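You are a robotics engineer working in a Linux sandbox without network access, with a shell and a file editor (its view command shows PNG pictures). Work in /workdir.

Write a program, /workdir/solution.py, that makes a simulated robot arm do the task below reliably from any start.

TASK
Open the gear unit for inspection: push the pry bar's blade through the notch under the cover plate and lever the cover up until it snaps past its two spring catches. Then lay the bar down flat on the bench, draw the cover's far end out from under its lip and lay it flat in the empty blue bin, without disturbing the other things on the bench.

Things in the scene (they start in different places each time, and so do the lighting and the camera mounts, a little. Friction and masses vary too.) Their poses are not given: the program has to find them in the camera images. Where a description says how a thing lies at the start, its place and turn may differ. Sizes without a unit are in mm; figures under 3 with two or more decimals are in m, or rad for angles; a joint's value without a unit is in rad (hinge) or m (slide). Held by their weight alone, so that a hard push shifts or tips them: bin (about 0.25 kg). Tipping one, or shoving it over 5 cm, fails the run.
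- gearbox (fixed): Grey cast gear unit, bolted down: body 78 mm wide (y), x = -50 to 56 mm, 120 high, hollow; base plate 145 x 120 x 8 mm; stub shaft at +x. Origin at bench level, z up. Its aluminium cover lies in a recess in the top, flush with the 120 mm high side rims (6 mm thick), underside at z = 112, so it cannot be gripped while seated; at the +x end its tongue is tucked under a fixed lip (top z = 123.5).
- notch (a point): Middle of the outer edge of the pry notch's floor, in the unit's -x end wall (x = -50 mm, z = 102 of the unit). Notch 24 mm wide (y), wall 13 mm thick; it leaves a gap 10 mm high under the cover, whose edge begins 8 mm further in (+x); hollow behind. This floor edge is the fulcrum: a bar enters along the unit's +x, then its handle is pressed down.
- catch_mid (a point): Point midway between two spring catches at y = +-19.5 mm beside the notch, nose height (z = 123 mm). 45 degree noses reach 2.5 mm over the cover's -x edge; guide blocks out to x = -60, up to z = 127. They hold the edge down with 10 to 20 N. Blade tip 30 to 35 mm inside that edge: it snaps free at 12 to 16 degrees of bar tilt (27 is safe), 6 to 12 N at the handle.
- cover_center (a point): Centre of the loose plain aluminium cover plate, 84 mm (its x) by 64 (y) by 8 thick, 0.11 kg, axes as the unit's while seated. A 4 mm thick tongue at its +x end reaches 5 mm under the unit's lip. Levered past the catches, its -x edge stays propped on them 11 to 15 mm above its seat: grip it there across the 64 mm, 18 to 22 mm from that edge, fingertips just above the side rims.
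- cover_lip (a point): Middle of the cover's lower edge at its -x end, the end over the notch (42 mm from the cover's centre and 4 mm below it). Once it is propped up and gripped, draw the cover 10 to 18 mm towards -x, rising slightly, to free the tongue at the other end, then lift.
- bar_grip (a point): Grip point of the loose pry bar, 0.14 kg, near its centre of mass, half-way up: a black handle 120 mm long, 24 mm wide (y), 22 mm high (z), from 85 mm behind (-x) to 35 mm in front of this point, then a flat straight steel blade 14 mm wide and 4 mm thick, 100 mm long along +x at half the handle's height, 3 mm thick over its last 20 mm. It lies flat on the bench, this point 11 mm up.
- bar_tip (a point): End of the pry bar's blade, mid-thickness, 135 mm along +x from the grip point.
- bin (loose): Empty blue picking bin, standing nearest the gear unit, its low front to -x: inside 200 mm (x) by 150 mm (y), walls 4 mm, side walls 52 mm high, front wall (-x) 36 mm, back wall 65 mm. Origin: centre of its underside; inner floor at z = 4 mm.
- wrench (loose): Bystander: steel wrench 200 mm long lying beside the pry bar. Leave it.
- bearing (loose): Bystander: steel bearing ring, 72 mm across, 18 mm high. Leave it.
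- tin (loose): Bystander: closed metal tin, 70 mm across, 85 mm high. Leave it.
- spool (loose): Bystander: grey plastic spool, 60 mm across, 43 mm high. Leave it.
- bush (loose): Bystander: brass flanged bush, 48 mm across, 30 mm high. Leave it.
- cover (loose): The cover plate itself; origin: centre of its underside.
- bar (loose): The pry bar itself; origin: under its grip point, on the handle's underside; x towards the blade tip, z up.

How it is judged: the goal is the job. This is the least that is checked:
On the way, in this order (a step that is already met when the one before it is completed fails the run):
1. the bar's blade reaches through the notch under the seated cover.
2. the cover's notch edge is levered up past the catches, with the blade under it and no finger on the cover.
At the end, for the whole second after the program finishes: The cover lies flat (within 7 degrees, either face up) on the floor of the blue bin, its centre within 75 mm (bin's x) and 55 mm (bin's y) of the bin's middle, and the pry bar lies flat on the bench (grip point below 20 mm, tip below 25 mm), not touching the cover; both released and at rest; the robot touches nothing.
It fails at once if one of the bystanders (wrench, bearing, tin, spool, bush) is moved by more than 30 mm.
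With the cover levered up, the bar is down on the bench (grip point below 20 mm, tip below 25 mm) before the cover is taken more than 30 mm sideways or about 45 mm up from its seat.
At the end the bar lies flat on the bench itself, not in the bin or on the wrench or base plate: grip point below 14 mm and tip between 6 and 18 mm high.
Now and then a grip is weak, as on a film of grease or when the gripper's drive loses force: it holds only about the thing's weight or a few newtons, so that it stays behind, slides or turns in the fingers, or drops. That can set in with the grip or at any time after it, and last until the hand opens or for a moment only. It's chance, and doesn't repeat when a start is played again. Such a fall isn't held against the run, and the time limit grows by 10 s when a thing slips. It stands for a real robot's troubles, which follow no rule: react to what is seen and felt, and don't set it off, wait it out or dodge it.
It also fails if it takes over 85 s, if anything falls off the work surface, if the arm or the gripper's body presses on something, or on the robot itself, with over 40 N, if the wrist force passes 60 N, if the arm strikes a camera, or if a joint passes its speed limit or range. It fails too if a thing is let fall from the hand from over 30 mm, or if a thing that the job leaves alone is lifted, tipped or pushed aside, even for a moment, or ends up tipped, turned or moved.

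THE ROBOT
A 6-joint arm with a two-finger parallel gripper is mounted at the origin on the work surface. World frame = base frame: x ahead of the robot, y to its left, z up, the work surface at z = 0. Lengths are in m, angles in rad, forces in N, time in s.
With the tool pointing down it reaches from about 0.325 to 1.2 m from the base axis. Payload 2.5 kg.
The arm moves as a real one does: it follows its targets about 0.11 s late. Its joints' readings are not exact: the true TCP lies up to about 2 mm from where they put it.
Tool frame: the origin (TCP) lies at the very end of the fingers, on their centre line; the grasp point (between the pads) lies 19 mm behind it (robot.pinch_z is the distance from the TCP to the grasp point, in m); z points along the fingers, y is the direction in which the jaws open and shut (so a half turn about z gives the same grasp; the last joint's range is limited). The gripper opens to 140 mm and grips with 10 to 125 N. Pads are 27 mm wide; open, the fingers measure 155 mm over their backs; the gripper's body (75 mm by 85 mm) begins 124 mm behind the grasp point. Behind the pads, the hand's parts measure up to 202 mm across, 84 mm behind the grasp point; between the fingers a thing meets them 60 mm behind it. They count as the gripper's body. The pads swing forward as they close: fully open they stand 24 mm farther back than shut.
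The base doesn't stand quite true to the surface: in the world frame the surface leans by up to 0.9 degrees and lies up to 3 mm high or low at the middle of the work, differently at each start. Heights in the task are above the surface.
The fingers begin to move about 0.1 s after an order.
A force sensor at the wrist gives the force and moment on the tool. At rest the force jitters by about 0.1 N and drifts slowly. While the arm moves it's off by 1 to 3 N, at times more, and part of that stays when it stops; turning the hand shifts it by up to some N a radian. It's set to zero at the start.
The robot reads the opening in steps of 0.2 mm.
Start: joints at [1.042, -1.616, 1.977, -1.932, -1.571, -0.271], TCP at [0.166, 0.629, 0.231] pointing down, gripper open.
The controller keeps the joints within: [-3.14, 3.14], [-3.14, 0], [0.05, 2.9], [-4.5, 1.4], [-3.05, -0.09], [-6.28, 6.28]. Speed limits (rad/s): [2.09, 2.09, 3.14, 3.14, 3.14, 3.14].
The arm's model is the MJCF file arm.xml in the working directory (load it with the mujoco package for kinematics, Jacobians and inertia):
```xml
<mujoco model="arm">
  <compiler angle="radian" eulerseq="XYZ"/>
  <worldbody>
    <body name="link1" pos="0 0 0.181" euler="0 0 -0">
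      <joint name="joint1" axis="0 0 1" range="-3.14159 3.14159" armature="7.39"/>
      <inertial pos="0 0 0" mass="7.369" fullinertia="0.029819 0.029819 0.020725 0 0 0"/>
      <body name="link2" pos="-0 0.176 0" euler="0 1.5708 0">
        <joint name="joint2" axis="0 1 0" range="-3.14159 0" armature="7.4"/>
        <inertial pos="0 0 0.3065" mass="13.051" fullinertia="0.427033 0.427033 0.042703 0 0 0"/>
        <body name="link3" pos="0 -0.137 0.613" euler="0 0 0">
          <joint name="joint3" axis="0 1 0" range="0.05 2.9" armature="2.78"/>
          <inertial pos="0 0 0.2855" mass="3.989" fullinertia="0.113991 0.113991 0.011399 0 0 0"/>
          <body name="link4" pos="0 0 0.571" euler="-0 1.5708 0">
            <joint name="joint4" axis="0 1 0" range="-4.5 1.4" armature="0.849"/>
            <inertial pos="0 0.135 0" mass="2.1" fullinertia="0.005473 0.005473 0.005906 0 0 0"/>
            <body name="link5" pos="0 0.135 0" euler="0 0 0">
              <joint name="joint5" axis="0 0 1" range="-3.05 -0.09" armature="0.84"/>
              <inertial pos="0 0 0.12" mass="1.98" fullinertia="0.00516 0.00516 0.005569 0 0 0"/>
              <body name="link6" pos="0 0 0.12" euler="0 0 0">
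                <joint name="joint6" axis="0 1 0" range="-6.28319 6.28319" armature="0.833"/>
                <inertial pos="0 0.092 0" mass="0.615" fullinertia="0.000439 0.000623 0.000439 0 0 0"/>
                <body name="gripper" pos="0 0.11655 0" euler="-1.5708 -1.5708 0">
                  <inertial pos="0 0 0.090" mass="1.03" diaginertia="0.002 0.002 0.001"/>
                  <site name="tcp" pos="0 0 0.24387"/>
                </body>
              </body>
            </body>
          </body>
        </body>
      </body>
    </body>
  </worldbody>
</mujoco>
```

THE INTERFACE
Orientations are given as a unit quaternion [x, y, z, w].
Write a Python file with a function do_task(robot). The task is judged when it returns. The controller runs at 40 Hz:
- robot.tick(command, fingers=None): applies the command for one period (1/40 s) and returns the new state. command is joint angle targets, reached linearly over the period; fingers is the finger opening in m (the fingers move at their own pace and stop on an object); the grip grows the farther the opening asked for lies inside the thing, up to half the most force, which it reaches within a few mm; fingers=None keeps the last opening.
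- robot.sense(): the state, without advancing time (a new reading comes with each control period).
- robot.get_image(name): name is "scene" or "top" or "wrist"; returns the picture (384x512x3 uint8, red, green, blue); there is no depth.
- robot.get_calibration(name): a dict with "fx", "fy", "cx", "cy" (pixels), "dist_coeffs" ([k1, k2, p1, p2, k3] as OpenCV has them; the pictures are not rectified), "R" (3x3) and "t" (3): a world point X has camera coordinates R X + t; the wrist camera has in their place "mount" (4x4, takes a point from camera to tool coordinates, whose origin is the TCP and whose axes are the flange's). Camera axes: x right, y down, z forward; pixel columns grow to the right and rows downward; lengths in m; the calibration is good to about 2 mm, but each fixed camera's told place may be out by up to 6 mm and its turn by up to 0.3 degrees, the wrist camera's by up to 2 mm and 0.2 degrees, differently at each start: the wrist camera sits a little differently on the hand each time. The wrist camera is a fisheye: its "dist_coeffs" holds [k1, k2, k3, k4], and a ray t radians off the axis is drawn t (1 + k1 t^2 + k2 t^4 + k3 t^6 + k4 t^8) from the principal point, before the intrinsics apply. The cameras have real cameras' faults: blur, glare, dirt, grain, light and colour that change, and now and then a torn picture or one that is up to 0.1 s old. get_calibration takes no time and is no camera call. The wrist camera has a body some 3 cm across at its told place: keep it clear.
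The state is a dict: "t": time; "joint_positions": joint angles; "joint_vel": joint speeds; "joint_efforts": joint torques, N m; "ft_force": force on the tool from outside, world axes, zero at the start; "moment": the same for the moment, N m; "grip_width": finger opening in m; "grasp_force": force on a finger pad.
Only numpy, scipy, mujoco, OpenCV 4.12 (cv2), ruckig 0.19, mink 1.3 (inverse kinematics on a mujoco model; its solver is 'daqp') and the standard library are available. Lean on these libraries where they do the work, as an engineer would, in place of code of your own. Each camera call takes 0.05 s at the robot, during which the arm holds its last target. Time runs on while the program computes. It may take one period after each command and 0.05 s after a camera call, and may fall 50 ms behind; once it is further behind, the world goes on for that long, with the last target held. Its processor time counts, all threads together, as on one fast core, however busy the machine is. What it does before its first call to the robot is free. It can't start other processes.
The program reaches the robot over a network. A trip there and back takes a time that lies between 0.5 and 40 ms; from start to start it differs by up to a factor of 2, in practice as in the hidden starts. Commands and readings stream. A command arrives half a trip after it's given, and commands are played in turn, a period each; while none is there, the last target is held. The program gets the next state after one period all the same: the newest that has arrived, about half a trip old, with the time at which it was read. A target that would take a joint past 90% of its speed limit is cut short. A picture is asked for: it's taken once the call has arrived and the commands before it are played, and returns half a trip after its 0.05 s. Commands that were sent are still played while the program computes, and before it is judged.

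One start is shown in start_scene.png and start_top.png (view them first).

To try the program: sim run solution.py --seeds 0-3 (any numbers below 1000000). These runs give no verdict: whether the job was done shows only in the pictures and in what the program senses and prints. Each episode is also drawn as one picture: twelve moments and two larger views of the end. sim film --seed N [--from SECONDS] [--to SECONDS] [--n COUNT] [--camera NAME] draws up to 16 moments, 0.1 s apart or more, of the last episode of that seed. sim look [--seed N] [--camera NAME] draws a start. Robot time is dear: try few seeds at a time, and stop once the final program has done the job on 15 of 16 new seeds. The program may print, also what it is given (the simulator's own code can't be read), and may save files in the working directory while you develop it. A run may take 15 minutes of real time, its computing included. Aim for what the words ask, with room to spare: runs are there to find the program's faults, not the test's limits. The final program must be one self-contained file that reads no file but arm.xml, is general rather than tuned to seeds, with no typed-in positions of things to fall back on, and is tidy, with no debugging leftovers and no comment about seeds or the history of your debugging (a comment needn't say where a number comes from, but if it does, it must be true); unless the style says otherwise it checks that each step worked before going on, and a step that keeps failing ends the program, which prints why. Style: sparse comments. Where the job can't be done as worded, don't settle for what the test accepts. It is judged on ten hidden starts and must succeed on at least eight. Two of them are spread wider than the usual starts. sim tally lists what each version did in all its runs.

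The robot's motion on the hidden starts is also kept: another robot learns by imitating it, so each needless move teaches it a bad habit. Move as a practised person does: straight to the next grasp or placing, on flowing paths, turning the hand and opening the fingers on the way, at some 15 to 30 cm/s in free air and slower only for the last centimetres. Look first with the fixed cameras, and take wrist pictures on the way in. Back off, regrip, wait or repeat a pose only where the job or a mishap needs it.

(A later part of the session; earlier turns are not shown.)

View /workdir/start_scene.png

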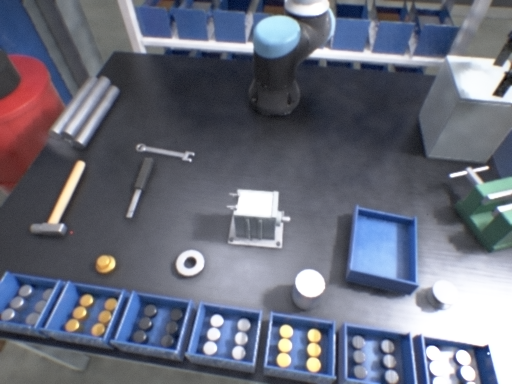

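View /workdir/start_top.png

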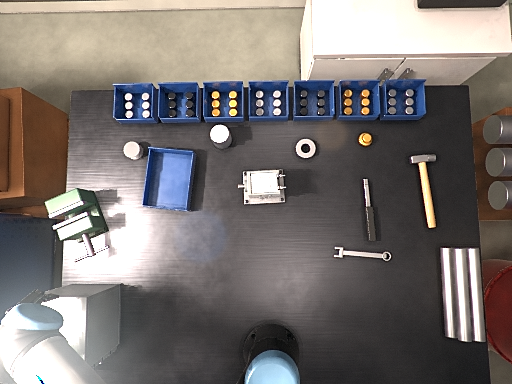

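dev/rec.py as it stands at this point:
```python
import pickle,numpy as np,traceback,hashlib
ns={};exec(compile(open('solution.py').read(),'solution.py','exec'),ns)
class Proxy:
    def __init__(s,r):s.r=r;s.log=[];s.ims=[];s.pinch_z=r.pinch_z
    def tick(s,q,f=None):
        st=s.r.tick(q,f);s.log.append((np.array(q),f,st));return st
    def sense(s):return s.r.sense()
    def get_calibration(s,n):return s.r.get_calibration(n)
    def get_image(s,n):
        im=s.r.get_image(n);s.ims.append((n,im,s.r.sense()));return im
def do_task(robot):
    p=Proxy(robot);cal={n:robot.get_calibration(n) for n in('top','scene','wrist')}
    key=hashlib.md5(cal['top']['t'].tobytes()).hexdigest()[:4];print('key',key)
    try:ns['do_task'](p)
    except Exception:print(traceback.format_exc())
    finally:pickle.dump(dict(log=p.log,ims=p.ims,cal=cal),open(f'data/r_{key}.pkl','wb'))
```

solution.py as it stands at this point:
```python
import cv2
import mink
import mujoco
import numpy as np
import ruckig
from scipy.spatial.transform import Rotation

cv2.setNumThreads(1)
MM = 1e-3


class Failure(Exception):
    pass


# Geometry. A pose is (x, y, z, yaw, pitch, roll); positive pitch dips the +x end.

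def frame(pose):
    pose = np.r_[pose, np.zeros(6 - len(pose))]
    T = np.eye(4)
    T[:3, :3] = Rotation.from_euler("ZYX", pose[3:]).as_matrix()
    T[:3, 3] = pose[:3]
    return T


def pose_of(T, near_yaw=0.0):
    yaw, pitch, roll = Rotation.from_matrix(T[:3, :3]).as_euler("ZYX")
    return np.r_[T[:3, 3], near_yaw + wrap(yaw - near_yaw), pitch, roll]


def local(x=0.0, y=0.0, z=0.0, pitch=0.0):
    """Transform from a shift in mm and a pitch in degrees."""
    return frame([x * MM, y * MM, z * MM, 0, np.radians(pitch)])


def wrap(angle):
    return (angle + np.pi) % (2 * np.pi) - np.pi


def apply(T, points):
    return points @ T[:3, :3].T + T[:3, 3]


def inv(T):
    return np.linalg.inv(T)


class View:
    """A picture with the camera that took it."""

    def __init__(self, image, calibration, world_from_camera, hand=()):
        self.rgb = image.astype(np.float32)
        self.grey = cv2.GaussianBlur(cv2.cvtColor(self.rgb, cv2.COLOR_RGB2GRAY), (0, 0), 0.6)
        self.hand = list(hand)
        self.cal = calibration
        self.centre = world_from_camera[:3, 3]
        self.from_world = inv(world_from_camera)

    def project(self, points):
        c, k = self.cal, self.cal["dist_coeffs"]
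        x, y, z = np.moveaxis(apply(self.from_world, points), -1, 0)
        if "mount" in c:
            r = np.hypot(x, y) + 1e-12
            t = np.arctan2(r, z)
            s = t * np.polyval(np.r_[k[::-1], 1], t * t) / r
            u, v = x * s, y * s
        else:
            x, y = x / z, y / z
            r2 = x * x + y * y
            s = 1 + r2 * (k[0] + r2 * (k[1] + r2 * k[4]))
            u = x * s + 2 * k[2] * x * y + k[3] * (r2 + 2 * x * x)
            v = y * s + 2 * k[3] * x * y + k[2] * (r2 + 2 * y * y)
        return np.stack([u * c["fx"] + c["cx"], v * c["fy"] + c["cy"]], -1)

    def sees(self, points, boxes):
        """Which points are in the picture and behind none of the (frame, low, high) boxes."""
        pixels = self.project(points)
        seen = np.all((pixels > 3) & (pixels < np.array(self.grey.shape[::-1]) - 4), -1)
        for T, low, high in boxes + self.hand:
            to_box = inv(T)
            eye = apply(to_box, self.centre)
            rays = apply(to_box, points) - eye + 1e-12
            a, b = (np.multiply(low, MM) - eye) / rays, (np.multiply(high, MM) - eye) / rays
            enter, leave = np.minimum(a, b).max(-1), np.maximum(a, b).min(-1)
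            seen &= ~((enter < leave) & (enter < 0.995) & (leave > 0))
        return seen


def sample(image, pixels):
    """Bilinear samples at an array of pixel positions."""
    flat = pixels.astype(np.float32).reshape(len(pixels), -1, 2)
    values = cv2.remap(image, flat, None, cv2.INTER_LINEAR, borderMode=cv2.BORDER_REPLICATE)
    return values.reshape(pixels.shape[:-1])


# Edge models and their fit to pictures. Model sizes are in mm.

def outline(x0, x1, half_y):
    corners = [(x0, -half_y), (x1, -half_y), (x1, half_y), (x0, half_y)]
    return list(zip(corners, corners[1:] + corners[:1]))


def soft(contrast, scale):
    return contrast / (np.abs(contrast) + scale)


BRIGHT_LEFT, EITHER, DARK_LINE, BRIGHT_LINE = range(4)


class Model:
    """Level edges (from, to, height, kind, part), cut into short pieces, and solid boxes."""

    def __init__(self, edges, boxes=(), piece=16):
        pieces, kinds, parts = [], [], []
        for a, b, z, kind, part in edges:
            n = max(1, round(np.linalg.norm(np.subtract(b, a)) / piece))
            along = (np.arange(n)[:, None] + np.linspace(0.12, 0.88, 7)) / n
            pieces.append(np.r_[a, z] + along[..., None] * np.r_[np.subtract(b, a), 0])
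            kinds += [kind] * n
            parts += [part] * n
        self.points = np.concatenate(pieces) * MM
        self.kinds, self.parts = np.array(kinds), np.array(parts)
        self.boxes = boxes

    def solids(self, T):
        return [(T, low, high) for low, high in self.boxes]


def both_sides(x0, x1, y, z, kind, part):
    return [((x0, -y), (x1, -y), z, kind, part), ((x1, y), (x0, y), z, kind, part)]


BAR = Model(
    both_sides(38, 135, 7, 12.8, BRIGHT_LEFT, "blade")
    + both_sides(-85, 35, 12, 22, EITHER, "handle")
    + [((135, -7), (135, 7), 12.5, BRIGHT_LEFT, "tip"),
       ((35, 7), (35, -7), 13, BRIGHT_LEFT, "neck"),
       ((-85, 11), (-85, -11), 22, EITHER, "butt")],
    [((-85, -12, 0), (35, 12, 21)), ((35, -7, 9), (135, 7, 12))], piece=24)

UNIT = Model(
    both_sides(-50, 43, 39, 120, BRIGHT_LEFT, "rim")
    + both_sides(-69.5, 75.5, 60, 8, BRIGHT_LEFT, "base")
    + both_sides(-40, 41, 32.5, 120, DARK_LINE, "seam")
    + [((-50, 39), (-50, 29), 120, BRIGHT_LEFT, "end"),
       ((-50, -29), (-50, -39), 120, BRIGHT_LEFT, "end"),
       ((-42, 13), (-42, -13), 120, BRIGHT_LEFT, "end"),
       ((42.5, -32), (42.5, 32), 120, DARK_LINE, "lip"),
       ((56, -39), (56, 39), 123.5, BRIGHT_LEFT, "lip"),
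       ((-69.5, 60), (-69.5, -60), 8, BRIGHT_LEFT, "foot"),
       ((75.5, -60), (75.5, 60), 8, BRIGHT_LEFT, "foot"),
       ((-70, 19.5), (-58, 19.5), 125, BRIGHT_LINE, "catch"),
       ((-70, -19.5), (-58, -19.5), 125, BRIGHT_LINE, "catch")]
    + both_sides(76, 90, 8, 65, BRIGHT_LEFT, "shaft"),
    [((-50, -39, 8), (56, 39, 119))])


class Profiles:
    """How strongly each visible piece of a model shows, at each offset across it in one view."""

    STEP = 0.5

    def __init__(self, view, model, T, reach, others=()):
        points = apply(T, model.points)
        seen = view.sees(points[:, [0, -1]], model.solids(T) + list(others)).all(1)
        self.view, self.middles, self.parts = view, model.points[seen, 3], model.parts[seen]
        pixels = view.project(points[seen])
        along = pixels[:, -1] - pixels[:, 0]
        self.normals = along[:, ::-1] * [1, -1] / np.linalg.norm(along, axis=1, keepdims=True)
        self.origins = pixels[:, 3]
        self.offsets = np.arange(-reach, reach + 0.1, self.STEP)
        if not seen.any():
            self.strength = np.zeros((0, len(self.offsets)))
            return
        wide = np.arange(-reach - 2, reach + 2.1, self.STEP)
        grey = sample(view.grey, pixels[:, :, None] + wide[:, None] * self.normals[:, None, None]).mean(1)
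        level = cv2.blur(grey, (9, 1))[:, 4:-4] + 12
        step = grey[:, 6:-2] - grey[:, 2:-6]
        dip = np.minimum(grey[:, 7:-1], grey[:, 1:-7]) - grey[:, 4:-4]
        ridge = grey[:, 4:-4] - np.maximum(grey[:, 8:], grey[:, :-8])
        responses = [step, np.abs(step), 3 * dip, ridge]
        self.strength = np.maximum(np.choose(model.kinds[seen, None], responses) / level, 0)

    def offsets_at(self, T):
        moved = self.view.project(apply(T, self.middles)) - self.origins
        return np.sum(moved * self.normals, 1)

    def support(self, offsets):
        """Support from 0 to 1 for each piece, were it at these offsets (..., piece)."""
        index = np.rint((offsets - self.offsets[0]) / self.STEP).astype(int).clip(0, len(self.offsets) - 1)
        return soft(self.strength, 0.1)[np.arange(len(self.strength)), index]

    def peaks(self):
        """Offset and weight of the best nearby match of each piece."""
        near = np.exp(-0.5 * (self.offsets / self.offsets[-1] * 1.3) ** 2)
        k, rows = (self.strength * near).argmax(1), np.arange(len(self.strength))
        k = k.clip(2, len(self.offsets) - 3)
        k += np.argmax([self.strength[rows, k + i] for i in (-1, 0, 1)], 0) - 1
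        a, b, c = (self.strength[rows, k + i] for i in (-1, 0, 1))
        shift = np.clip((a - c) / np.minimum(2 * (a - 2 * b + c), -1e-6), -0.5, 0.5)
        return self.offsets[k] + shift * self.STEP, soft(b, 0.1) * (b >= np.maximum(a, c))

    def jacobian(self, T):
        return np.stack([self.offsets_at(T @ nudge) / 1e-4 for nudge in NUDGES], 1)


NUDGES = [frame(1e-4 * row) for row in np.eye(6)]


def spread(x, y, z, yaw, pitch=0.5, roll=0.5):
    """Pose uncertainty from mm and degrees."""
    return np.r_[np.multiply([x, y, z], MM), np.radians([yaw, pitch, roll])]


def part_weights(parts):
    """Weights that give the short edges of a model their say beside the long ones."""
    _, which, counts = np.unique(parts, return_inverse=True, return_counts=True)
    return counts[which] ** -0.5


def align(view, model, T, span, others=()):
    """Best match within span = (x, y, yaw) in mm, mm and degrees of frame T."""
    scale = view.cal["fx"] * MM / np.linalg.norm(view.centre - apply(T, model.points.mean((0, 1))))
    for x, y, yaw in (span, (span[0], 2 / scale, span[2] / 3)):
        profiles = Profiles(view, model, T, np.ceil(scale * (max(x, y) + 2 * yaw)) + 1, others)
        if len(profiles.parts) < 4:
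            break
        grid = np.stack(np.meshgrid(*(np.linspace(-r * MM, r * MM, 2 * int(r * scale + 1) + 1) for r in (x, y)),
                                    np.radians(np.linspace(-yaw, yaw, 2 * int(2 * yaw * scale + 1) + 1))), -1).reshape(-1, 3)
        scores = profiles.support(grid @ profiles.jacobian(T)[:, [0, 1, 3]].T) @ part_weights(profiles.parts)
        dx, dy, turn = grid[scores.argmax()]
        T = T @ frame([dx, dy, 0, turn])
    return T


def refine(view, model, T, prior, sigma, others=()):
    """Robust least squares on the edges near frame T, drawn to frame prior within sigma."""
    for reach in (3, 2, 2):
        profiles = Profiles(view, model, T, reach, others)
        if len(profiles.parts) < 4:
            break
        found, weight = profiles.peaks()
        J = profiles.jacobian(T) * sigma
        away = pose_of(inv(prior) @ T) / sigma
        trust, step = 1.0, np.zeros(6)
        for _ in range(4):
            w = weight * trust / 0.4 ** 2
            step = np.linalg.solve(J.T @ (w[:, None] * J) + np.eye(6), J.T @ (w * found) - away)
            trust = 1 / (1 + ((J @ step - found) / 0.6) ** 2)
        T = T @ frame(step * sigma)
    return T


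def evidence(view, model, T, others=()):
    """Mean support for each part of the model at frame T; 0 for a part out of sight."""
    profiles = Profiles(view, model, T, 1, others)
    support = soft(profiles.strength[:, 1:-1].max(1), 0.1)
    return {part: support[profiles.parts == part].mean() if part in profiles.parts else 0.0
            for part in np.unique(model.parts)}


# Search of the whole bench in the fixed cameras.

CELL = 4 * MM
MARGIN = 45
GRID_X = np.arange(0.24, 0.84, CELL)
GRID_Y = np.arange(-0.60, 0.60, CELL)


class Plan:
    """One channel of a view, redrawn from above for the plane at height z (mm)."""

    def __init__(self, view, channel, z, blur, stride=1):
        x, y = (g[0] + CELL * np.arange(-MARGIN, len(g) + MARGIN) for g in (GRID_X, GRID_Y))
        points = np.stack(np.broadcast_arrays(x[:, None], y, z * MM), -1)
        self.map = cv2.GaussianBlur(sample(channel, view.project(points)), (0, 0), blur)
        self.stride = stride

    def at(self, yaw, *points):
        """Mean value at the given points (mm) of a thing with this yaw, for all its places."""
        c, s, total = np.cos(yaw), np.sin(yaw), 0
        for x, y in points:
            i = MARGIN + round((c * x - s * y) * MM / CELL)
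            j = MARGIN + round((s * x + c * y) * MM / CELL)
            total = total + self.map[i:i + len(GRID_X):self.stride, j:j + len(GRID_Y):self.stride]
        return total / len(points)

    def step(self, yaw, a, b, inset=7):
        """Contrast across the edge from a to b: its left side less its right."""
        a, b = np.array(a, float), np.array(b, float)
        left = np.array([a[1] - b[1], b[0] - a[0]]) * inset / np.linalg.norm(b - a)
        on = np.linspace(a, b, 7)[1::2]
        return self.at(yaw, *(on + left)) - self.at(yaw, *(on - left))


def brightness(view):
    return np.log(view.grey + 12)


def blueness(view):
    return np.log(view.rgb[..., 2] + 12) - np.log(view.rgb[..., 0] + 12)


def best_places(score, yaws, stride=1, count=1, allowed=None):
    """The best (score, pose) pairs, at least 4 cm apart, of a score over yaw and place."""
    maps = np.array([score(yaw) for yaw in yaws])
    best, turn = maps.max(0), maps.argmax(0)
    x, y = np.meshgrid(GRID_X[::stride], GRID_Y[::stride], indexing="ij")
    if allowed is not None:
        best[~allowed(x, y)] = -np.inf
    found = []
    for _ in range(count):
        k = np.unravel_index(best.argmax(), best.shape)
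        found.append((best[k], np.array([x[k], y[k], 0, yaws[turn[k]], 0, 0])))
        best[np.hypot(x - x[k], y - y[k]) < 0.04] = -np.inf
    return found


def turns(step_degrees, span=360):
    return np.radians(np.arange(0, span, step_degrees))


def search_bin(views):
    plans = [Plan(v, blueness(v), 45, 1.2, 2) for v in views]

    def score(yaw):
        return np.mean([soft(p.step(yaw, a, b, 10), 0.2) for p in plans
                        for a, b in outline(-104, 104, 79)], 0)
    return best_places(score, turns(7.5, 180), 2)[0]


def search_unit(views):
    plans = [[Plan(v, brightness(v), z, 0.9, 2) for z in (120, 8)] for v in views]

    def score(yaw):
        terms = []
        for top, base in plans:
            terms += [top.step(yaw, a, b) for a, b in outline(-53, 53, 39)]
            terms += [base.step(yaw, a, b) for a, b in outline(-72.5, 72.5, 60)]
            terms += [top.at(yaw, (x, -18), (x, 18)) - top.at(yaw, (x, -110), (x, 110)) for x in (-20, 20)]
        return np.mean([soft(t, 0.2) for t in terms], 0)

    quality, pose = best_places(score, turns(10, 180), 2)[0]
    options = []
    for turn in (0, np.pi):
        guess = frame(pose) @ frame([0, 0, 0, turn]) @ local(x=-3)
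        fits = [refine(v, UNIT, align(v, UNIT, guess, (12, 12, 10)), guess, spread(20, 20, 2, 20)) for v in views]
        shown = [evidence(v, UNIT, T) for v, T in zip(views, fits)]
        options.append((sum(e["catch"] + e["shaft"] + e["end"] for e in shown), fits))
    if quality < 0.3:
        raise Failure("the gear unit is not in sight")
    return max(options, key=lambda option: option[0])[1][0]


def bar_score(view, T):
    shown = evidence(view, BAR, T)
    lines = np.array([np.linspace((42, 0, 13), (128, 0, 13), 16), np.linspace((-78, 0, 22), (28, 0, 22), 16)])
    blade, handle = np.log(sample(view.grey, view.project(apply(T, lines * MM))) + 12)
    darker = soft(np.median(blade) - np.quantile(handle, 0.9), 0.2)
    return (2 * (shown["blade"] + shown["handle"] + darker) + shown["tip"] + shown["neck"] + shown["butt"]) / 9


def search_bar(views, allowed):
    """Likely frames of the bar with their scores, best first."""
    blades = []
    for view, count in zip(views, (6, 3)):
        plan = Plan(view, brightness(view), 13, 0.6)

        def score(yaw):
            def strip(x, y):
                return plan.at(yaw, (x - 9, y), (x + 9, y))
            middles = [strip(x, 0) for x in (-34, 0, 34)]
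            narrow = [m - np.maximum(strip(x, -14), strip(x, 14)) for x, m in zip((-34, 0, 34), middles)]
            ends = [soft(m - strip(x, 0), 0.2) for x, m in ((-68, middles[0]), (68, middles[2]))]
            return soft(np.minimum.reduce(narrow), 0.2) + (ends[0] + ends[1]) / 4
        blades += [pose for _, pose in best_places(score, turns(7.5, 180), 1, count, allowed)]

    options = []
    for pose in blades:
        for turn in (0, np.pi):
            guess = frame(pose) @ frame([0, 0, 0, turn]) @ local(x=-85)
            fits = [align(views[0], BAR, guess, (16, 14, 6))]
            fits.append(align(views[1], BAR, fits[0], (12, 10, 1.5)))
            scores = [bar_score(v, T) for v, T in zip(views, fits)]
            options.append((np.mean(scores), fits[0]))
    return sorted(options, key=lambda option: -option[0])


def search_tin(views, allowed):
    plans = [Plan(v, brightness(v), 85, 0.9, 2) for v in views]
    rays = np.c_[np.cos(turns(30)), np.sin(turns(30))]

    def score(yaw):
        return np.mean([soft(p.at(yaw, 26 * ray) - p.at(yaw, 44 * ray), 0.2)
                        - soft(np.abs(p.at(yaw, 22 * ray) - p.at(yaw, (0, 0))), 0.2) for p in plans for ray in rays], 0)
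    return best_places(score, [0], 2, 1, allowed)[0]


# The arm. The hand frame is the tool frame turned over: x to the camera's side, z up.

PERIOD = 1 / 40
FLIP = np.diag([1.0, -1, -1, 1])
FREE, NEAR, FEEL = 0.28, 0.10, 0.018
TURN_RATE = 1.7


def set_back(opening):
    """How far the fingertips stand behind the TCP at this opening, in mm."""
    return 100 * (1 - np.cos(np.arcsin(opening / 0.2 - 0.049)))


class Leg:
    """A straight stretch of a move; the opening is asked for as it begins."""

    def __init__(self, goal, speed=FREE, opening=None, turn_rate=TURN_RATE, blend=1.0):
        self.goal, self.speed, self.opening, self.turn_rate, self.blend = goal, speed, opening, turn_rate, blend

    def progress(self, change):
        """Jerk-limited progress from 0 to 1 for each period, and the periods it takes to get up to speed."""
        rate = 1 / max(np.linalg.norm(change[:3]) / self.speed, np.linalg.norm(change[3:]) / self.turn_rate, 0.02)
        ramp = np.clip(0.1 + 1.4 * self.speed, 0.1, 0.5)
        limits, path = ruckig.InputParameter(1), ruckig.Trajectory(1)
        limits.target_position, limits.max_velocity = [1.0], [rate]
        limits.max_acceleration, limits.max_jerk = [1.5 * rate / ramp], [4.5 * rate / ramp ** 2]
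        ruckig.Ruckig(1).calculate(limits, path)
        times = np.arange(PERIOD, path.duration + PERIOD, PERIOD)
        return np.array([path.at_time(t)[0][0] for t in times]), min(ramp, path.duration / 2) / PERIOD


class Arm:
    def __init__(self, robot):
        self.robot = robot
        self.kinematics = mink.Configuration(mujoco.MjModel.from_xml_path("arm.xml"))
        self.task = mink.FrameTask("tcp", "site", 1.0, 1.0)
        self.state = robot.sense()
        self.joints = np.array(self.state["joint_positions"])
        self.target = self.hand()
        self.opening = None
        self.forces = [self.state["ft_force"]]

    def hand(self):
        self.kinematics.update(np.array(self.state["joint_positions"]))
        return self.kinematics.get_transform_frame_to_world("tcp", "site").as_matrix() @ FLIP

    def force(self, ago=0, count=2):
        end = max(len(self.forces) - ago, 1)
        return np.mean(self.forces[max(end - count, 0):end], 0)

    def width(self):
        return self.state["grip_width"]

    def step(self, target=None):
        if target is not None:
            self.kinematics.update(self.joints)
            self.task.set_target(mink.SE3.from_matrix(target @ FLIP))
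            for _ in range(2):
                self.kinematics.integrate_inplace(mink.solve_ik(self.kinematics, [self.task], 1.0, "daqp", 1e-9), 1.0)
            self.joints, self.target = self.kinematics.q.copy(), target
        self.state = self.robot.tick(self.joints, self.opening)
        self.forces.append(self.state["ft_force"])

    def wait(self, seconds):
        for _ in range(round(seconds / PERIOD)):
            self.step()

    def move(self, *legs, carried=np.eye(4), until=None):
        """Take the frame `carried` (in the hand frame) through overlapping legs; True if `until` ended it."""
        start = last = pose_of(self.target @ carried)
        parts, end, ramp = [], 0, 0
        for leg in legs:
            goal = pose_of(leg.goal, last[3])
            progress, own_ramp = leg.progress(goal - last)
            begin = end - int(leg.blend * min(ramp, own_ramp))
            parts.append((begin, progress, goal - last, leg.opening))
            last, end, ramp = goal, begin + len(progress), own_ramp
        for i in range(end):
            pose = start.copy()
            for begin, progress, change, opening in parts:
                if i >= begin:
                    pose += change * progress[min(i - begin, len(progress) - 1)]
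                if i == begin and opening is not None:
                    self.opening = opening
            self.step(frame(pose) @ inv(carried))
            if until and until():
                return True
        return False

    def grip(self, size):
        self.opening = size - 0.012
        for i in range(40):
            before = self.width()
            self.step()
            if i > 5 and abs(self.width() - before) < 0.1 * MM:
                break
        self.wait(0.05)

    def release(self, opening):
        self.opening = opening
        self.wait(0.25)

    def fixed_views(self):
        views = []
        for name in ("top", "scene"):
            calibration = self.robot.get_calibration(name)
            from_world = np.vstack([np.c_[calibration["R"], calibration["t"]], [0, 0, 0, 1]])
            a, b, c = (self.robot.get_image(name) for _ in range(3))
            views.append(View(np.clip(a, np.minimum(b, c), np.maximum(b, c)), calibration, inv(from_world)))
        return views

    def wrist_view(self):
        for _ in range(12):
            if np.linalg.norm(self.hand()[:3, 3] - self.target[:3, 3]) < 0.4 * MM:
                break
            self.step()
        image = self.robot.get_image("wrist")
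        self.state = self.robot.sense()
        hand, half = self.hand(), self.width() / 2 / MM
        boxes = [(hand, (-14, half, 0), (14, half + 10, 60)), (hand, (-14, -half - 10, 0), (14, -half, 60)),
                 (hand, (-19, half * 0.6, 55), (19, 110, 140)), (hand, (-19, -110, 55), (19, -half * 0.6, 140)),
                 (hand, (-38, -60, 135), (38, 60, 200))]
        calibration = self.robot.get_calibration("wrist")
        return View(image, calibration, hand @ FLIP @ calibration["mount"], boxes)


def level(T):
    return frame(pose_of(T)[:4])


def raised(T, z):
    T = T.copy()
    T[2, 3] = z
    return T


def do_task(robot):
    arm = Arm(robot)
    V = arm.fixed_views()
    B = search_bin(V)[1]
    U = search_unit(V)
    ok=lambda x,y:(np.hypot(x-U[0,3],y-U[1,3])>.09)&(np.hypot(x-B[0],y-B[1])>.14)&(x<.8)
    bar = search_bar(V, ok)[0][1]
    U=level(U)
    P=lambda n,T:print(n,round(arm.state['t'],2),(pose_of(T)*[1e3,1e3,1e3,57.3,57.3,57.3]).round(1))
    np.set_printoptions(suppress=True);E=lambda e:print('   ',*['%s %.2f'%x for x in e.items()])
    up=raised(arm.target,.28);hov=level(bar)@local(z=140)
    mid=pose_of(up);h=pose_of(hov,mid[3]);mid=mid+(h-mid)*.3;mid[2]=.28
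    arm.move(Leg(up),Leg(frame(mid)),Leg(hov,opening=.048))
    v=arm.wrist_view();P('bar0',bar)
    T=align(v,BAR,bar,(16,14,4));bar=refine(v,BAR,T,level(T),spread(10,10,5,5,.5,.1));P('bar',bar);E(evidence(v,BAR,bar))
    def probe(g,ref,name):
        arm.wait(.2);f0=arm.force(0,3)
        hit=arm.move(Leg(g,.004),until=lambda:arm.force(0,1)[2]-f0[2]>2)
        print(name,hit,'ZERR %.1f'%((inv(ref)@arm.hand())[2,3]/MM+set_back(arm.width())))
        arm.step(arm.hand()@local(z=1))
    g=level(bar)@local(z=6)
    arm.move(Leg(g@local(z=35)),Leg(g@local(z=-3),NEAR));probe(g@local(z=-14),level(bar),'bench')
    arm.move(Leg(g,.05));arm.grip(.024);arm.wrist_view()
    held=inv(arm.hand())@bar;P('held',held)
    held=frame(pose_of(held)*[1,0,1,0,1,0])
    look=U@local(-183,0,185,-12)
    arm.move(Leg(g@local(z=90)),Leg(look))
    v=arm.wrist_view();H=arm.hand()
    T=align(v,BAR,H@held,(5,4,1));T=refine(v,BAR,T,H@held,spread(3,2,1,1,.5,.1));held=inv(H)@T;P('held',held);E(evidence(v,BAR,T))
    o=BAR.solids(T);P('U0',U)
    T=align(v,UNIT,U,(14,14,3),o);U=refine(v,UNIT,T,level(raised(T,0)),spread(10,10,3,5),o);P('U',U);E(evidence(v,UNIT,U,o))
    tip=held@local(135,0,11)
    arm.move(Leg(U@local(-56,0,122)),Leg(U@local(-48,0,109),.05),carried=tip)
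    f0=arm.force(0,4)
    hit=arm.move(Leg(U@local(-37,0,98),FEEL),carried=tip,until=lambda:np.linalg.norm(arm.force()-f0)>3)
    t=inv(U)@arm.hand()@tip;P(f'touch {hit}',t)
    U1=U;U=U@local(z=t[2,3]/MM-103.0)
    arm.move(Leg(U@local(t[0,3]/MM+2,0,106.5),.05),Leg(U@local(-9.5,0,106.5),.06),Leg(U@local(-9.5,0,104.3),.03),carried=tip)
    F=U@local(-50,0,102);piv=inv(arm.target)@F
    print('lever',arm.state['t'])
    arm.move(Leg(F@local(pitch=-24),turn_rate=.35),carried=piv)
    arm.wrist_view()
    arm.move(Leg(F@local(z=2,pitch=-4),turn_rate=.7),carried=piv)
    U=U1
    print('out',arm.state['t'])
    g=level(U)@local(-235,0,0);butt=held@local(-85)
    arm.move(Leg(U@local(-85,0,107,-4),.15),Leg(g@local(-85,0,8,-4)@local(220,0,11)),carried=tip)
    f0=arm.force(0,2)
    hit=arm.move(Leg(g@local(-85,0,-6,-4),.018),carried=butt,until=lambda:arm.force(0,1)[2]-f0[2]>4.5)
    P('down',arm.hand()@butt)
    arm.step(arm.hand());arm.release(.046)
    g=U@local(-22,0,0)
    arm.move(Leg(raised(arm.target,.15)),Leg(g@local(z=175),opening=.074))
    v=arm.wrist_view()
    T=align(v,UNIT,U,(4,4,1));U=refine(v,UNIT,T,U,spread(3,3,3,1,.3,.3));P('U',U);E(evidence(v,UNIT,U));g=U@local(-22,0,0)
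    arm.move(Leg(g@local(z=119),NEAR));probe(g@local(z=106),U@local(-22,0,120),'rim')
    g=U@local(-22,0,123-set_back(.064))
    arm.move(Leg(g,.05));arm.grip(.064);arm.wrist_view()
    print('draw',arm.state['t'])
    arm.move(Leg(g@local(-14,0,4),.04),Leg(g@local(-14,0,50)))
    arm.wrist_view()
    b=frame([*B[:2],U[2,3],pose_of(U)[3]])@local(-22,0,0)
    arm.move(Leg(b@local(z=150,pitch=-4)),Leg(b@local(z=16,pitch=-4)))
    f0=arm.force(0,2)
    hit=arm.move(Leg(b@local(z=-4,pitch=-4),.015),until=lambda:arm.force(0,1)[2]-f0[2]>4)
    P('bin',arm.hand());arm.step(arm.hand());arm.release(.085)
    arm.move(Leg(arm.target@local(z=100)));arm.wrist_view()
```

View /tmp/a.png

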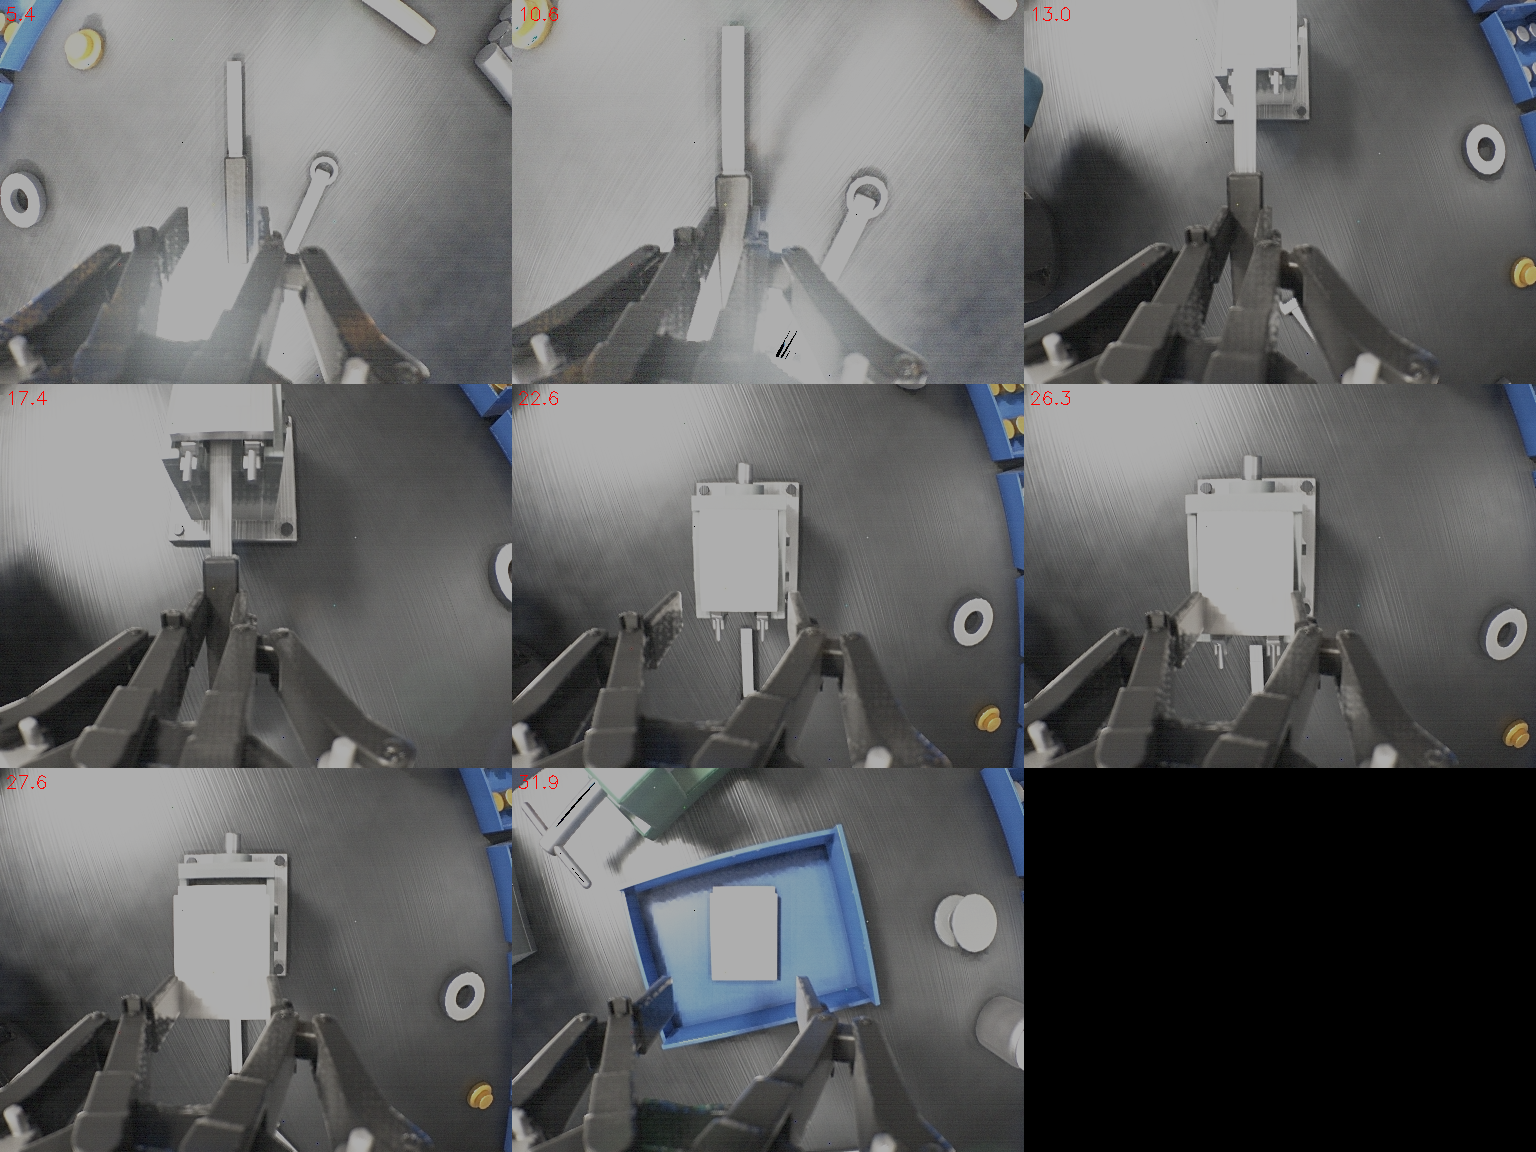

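```bash
cd /workdir; python - <<'E'
s=open('solution.py').read()
s=s.replace("    arm.move(Leg(g@local(-14,0,4),.04),Leg(g@local(-14,0,50)))\n","""    hg=U@local(42,0,114);c=inv(g)@hg
    arm.move(Leg(hg@local(-1,0,0,3),.04,turn_rate=.25),Leg(hg@local(-14,0,2.5,3.5),.05),Leg(hg@local(-14,0,50,0)),carried=c)
""").replace("hov=level(bar)@local(z=140)","hov=level(bar)@local(-25,0,130)").replace("g@local(z=-3),NEAR","g@local(z=-1.5),NEAR")
open('solution.py','w').write(s)
E
sim run dev/rec.py --seeds 2-7
```

```text
seed 2: ran (32.22 s, 0.31 s of it while the program computed)
  peaks (forces smoothed over 0.04 s; joint_speed as a share of its limit): {'wrist_N': 9.48, 'joint_speed': 0.31}
  printed:
    key 03cc
    bar0 5.43 [ 631.  -220.1    0.    66.     0.     0. ]
    bar 5.43 [ 629.7 -225.6    1.9   65.9   -0.     0. ]
        blade 0.69 butt 0.00 handle 0.50 neck 0.61 tip 0.36
    bench True ZERR -5.0
    held 11.09 [ 0.1  0.5 -6.4 -0.  -0.   0.1]
    held 12.88 [-2.6 -1.3 -6.3 -0.3 -0.1  0. ]
        blade 0.54 butt 0.00 handle 0.00 neck 0.78 tip 0.00
    U0 12.88 [553.5  21.2   2.2  72.3   0.    0. ]
    U 12.88 [551.6  18.3  -3.5  72.4  -0.4   0.3]
        base 0.75 catch 0.53 end 0.77 foot 0.63 lip 0.00 rim 0.40 seam 0.45 shaft 0.00
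    touch True 14.38 [-46.9  -0.1 108.   -0.   -0.   -0. ]
    lever 15.45
    out 18.3167
    down 20.04 [ 454.6 -286.6    0.4   72.4   -4.     0. ]
    U 22.3 [550.7  18.1  -0.6  72.3  -0.2   0.4]
        base 0.74 catch 0.00 end 0.65 foot 0.71 lip 0.30 rim 0.52 seam 0.33 shaft 0.29
    rim True ZERR -0.4
    draw 25.3333
    bin 29.54 [377.3 267.    8.6  72.3  -4.    0. ]
seed 3: ran (32.77 s, 0.23 s of it while the program computed)
  peaks (forces smoothed over 0.04 s; joint_speed as a share of its limit): {'wrist_N': 18.58, 'joint_speed': 0.6}
  printed:
    key 5707
    bar0 5.47 [ 542.3 -287.9    0.  -160.5    0.     0. ]
    bar 5.47 [ 543.1 -281.8   -3.9 -161.    -0.     0. ]
        blade 0.90 butt 0.00 handle 0.70 neck 0.66 tip 0.90
    bench True ZERR 0.2
    held 9.67 [ 0.1 -0.1 -6.1  0.  -0.  -0. ]
    held 11.91 [-1.8 -0.3 -6.1  0.  -0.   0. ]
        blade 0.17 butt 0.00 handle 0.00 neck 0.02 tip 0.03
    U0 11.91 [555.7  54.    1.5  93.6   0.    0. ]
    U 11.91 [556.8  57.3  -1.1  93.4  -0.2  -0.5]
        base 0.87 catch 0.82 end 0.88 foot 0.86 lip 0.00 rim 0.85 seam 0.72 shaft 0.00
    touch False 14.13 [-37.9   0.   98.9   0.   -0.    0. ]
    lever 15.0333
    out 17.825
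    down 20.07 [ 575.6 -262.1   -6.    93.4   -4.     0. ]
    U 22.38 [555.5  57.   -0.6  93.4   0.4  -0.4]
        base 0.85 catch 0.00 end 0.90 foot 0.77 lip 0.70 rim 0.62 seam 0.88 shaft 0.35
    rim True ZERR -1.6
    draw 25.825
    bin 30.09 [609.4 234.    2.   93.4  -4.   -0. ]
seed 4: ran (30.6 s, 0.24 s of it while the program computed)
  peaks (forces smoothed over 0.04 s; joint_speed as a share of its limit): {'wrist_N': 10.32, 'joint_speed': 0.5}
  printed:
    key 6bf5
    bar0 5.31 [ 386.5 -325.2    0.   -24.     0.     0. ]
    bar 5.31 [ 388.5 -330.1    3.1  -23.6   -0.2   -0. ]
        blade 0.87 butt 0.00 handle 0.63 neck 0.85 tip 0.87
    bench True ZERR 2.0
    held 9.07 [-0.4  0.3 -6.3  0.  -0.2  0. ]
    held 11.32 [-0.8 -0.1 -5.9 -0.4 -0.3  0. ]
        blade 0.58 butt 0.00 handle 0.00 neck 0.77 tip 0.00
    U0 11.32 [664.3  37.6   0.7  72.    0.    0. ]
    U 11.32 [668.   35.6  -0.2  72.1   0.3   0.5]
        base 0.86 catch 0.64 end 0.75 foot 0.87 lip 0.00 rim 0.78 seam 0.51 shaft 0.00
    touch True 13.12 [-43.2  -0.1 104.2  -0.   -0.   -0. ]
    lever 14.15
    out 16.925
    down 18.88 [ 569.4 -268.8    0.    72.1   -4.     0. ]
    U 21.13 [667.3  35.   -0.5  71.8   0.6   0.7]
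        base 0.87 catch 0.00 end 0.75 foot 0.78 lip 0.35 rim 0.40 seam 0.06 shaft 0.63
    rim True ZERR 2.0
    draw 23.8417
    bin 27.95 [577.1 235.1   6.   71.8  -4.    0. ]
seed 5: ran (32.02 s, 0.24 s of it while the program computed)
  peaks (forces smoothed over 0.04 s; joint_speed as a share of its limit): {'wrist_N': 12.92, 'joint_speed': 0.33}
  printed:
    key 396b
    bar0 5.37 [ 553.4 -225.2    0.   106.5    0.     0. ]
    bar 5.37 [ 555.3 -226.6   -2.   106.5    0.1    0. ]
        blade 0.89 butt 0.00 handle 0.50 neck 0.69 tip 0.85
    bench True ZERR -2.3
    held 10.31 [ 0.4  0.3 -6.4 -0.   0.   0. ]
    held 12.07 [ 0.2 -1.  -6.7 -0.5  0.1  0. ]
        blade 0.59 butt 0.00 handle 0.73 neck 0.81 tip 0.00
    U0 12.07 [581.8  90.3   1.1  80.7   0.    0. ]
    U 12.07 [583.9  91.3  -2.8  80.6  -0.4   0.2]
        base 0.87 catch 0.84 end 0.87 foot 0.83 lip 0.00 rim 0.51 seam 0.59 shaft 0.00
    touch True 13.85 [-43.6  -0.1 104.7  -0.   -0.   -0. ]
    lever 14.875
    out 17.9667
    down 19.87 [ 531.7 -224.4   -1.9   80.6   -4.    -0. ]
    U 22.17 [582.5  90.8   0.   80.6  -0.3   0.5]
        base 0.86 catch 0.00 end 0.81 foot 0.76 lip 0.34 rim 0.81 seam 0.25 shaft 0.15
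    rim True ZERR -0.5
    draw 25.2417
    bin 29.33 [532.4 362.3  10.8  80.6  -4.    0. ]
seed 6: ran (33.21 s, 0.26 s of it while the program computed)
  peaks (forces smoothed over 0.04 s; joint_speed as a share of its limit): {'wrist_N': 14.41, 'joint_speed': 0.37}
  printed:
    key 0017
    bar0 5.41 [ 511.7 -251.5    0.    78.     0.     0. ]
    bar 5.41 [ 511.2 -252.1    4.2   78.2   -0.     0. ]
        blade 0.89 butt 0.00 handle 0.44 neck 0.85 tip 0.87
    bench True ZERR -2.4
    held 10.38 [ 0.2  0.5 -6.4 -0.  -0.1  0.1]
    held 12.27 [-0.6 -1.9 -6.3  0.6 -0.1  0. ]
        blade 0.64 butt 0.00 handle 0.74 neck 0.71 tip 0.16
    U0 12.27 [666.1  32.2   2.6  85.    0.    0. ]
    U 12.27 [668.3  31.1   1.5  84.5   0.1   0.6]
        base 0.88 catch 0.73 end 0.76 foot 0.83 lip 0.00 rim 0.71 seam 0.35 shaft 0.00
    touch True 14.32 [-40.1  -0.  101.1  -0.   -0.   -0. ]
    lever 15.2917
    out 18.1333
    down 19.83 [ 637.3 -287.4    6.4   84.5   -4.     0. ]
    U 22.11 [667.5  31.2   2.5  84.3   0.3   0.9]
        base 0.87 catch 0.00 end 0.80 foot 0.74 lip 0.20 rim 0.31 seam 0.00 shaft 0.70
    rim True ZERR -1.8
    draw 25.8583
    bin 30.52 [381.8 378.1  12.9  84.3  -4.    0. ]
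seed 7: ran (32.42 s, 0.32 s of it while the program computed)
  peaks (forces smoothed over 0.04 s; joint_speed as a share of its limit): {'wrist_N': 16.83, 'joint_speed': 0.49}
  printed:
    key 26e0
    bar0 5.08 [ 458.4 -201.4    0.   -48.     0.     0. ]
    bar 5.08 [ 457.7 -200.7   -1.9  -48.9   -0.    -0. ]
        blade 0.90 butt 0.00 handle 0.60 neck 0.85 tip 0.87
    bench True ZERR -0.0
    held 9.43 [-0.5 -0.1 -6.4 -0.   0.1 -0. ]
    held 11.89 [-0.3 -0.2 -6.   0.1 -0.1  0. ]
        blade 0.64 butt 0.00 handle 0.00 neck 0.69 tip 0.00
    U0 11.89 [571.2 161.4   1.6  78.2   0.    0. ]
    U 11.89 [572.3 161.8   3.   78.4  -0.7  -0.1]
        base 0.87 catch 0.73 end 0.86 foot 0.85 lip 0.00 rim 0.82 seam 0.78 shaft 0.00
    touch True 13.77 [-42.3  -0.1 103.4  -0.   -0.   -0. ]
    lever 14.7667
    out 17.5583
    down 19.78 [ 507.6 -151.6   -1.9   78.4   -4.     0. ]
    U 22.05 [571.5 160.7   4.6  78.2  -0.2   0.1]
        base 0.88 catch 0.00 end 0.84 foot 0.75 lip 0.26 rim 0.64 seam 0.28 shaft 0.34
    rim True ZERR -1.6
    draw 25.75
    bin 29.74 [483.5 362.5  13.1  78.2  -4.   -0. ]
seed 2 drawn, picture: /workdir/pics/film_33_2.png
seed 3 drawn, picture: /workdir/pics/film_33_3.png
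seed 4 drawn, picture: /workdir/pics/film_33_4.png
seed 5 drawn, picture: /workdir/pics/film_33_5.png
seed 6 drawn, picture: /workdir/pics/film_33_6.png
seed 7 drawn, picture: /workdir/pics/film_33_7.png
6 run
```

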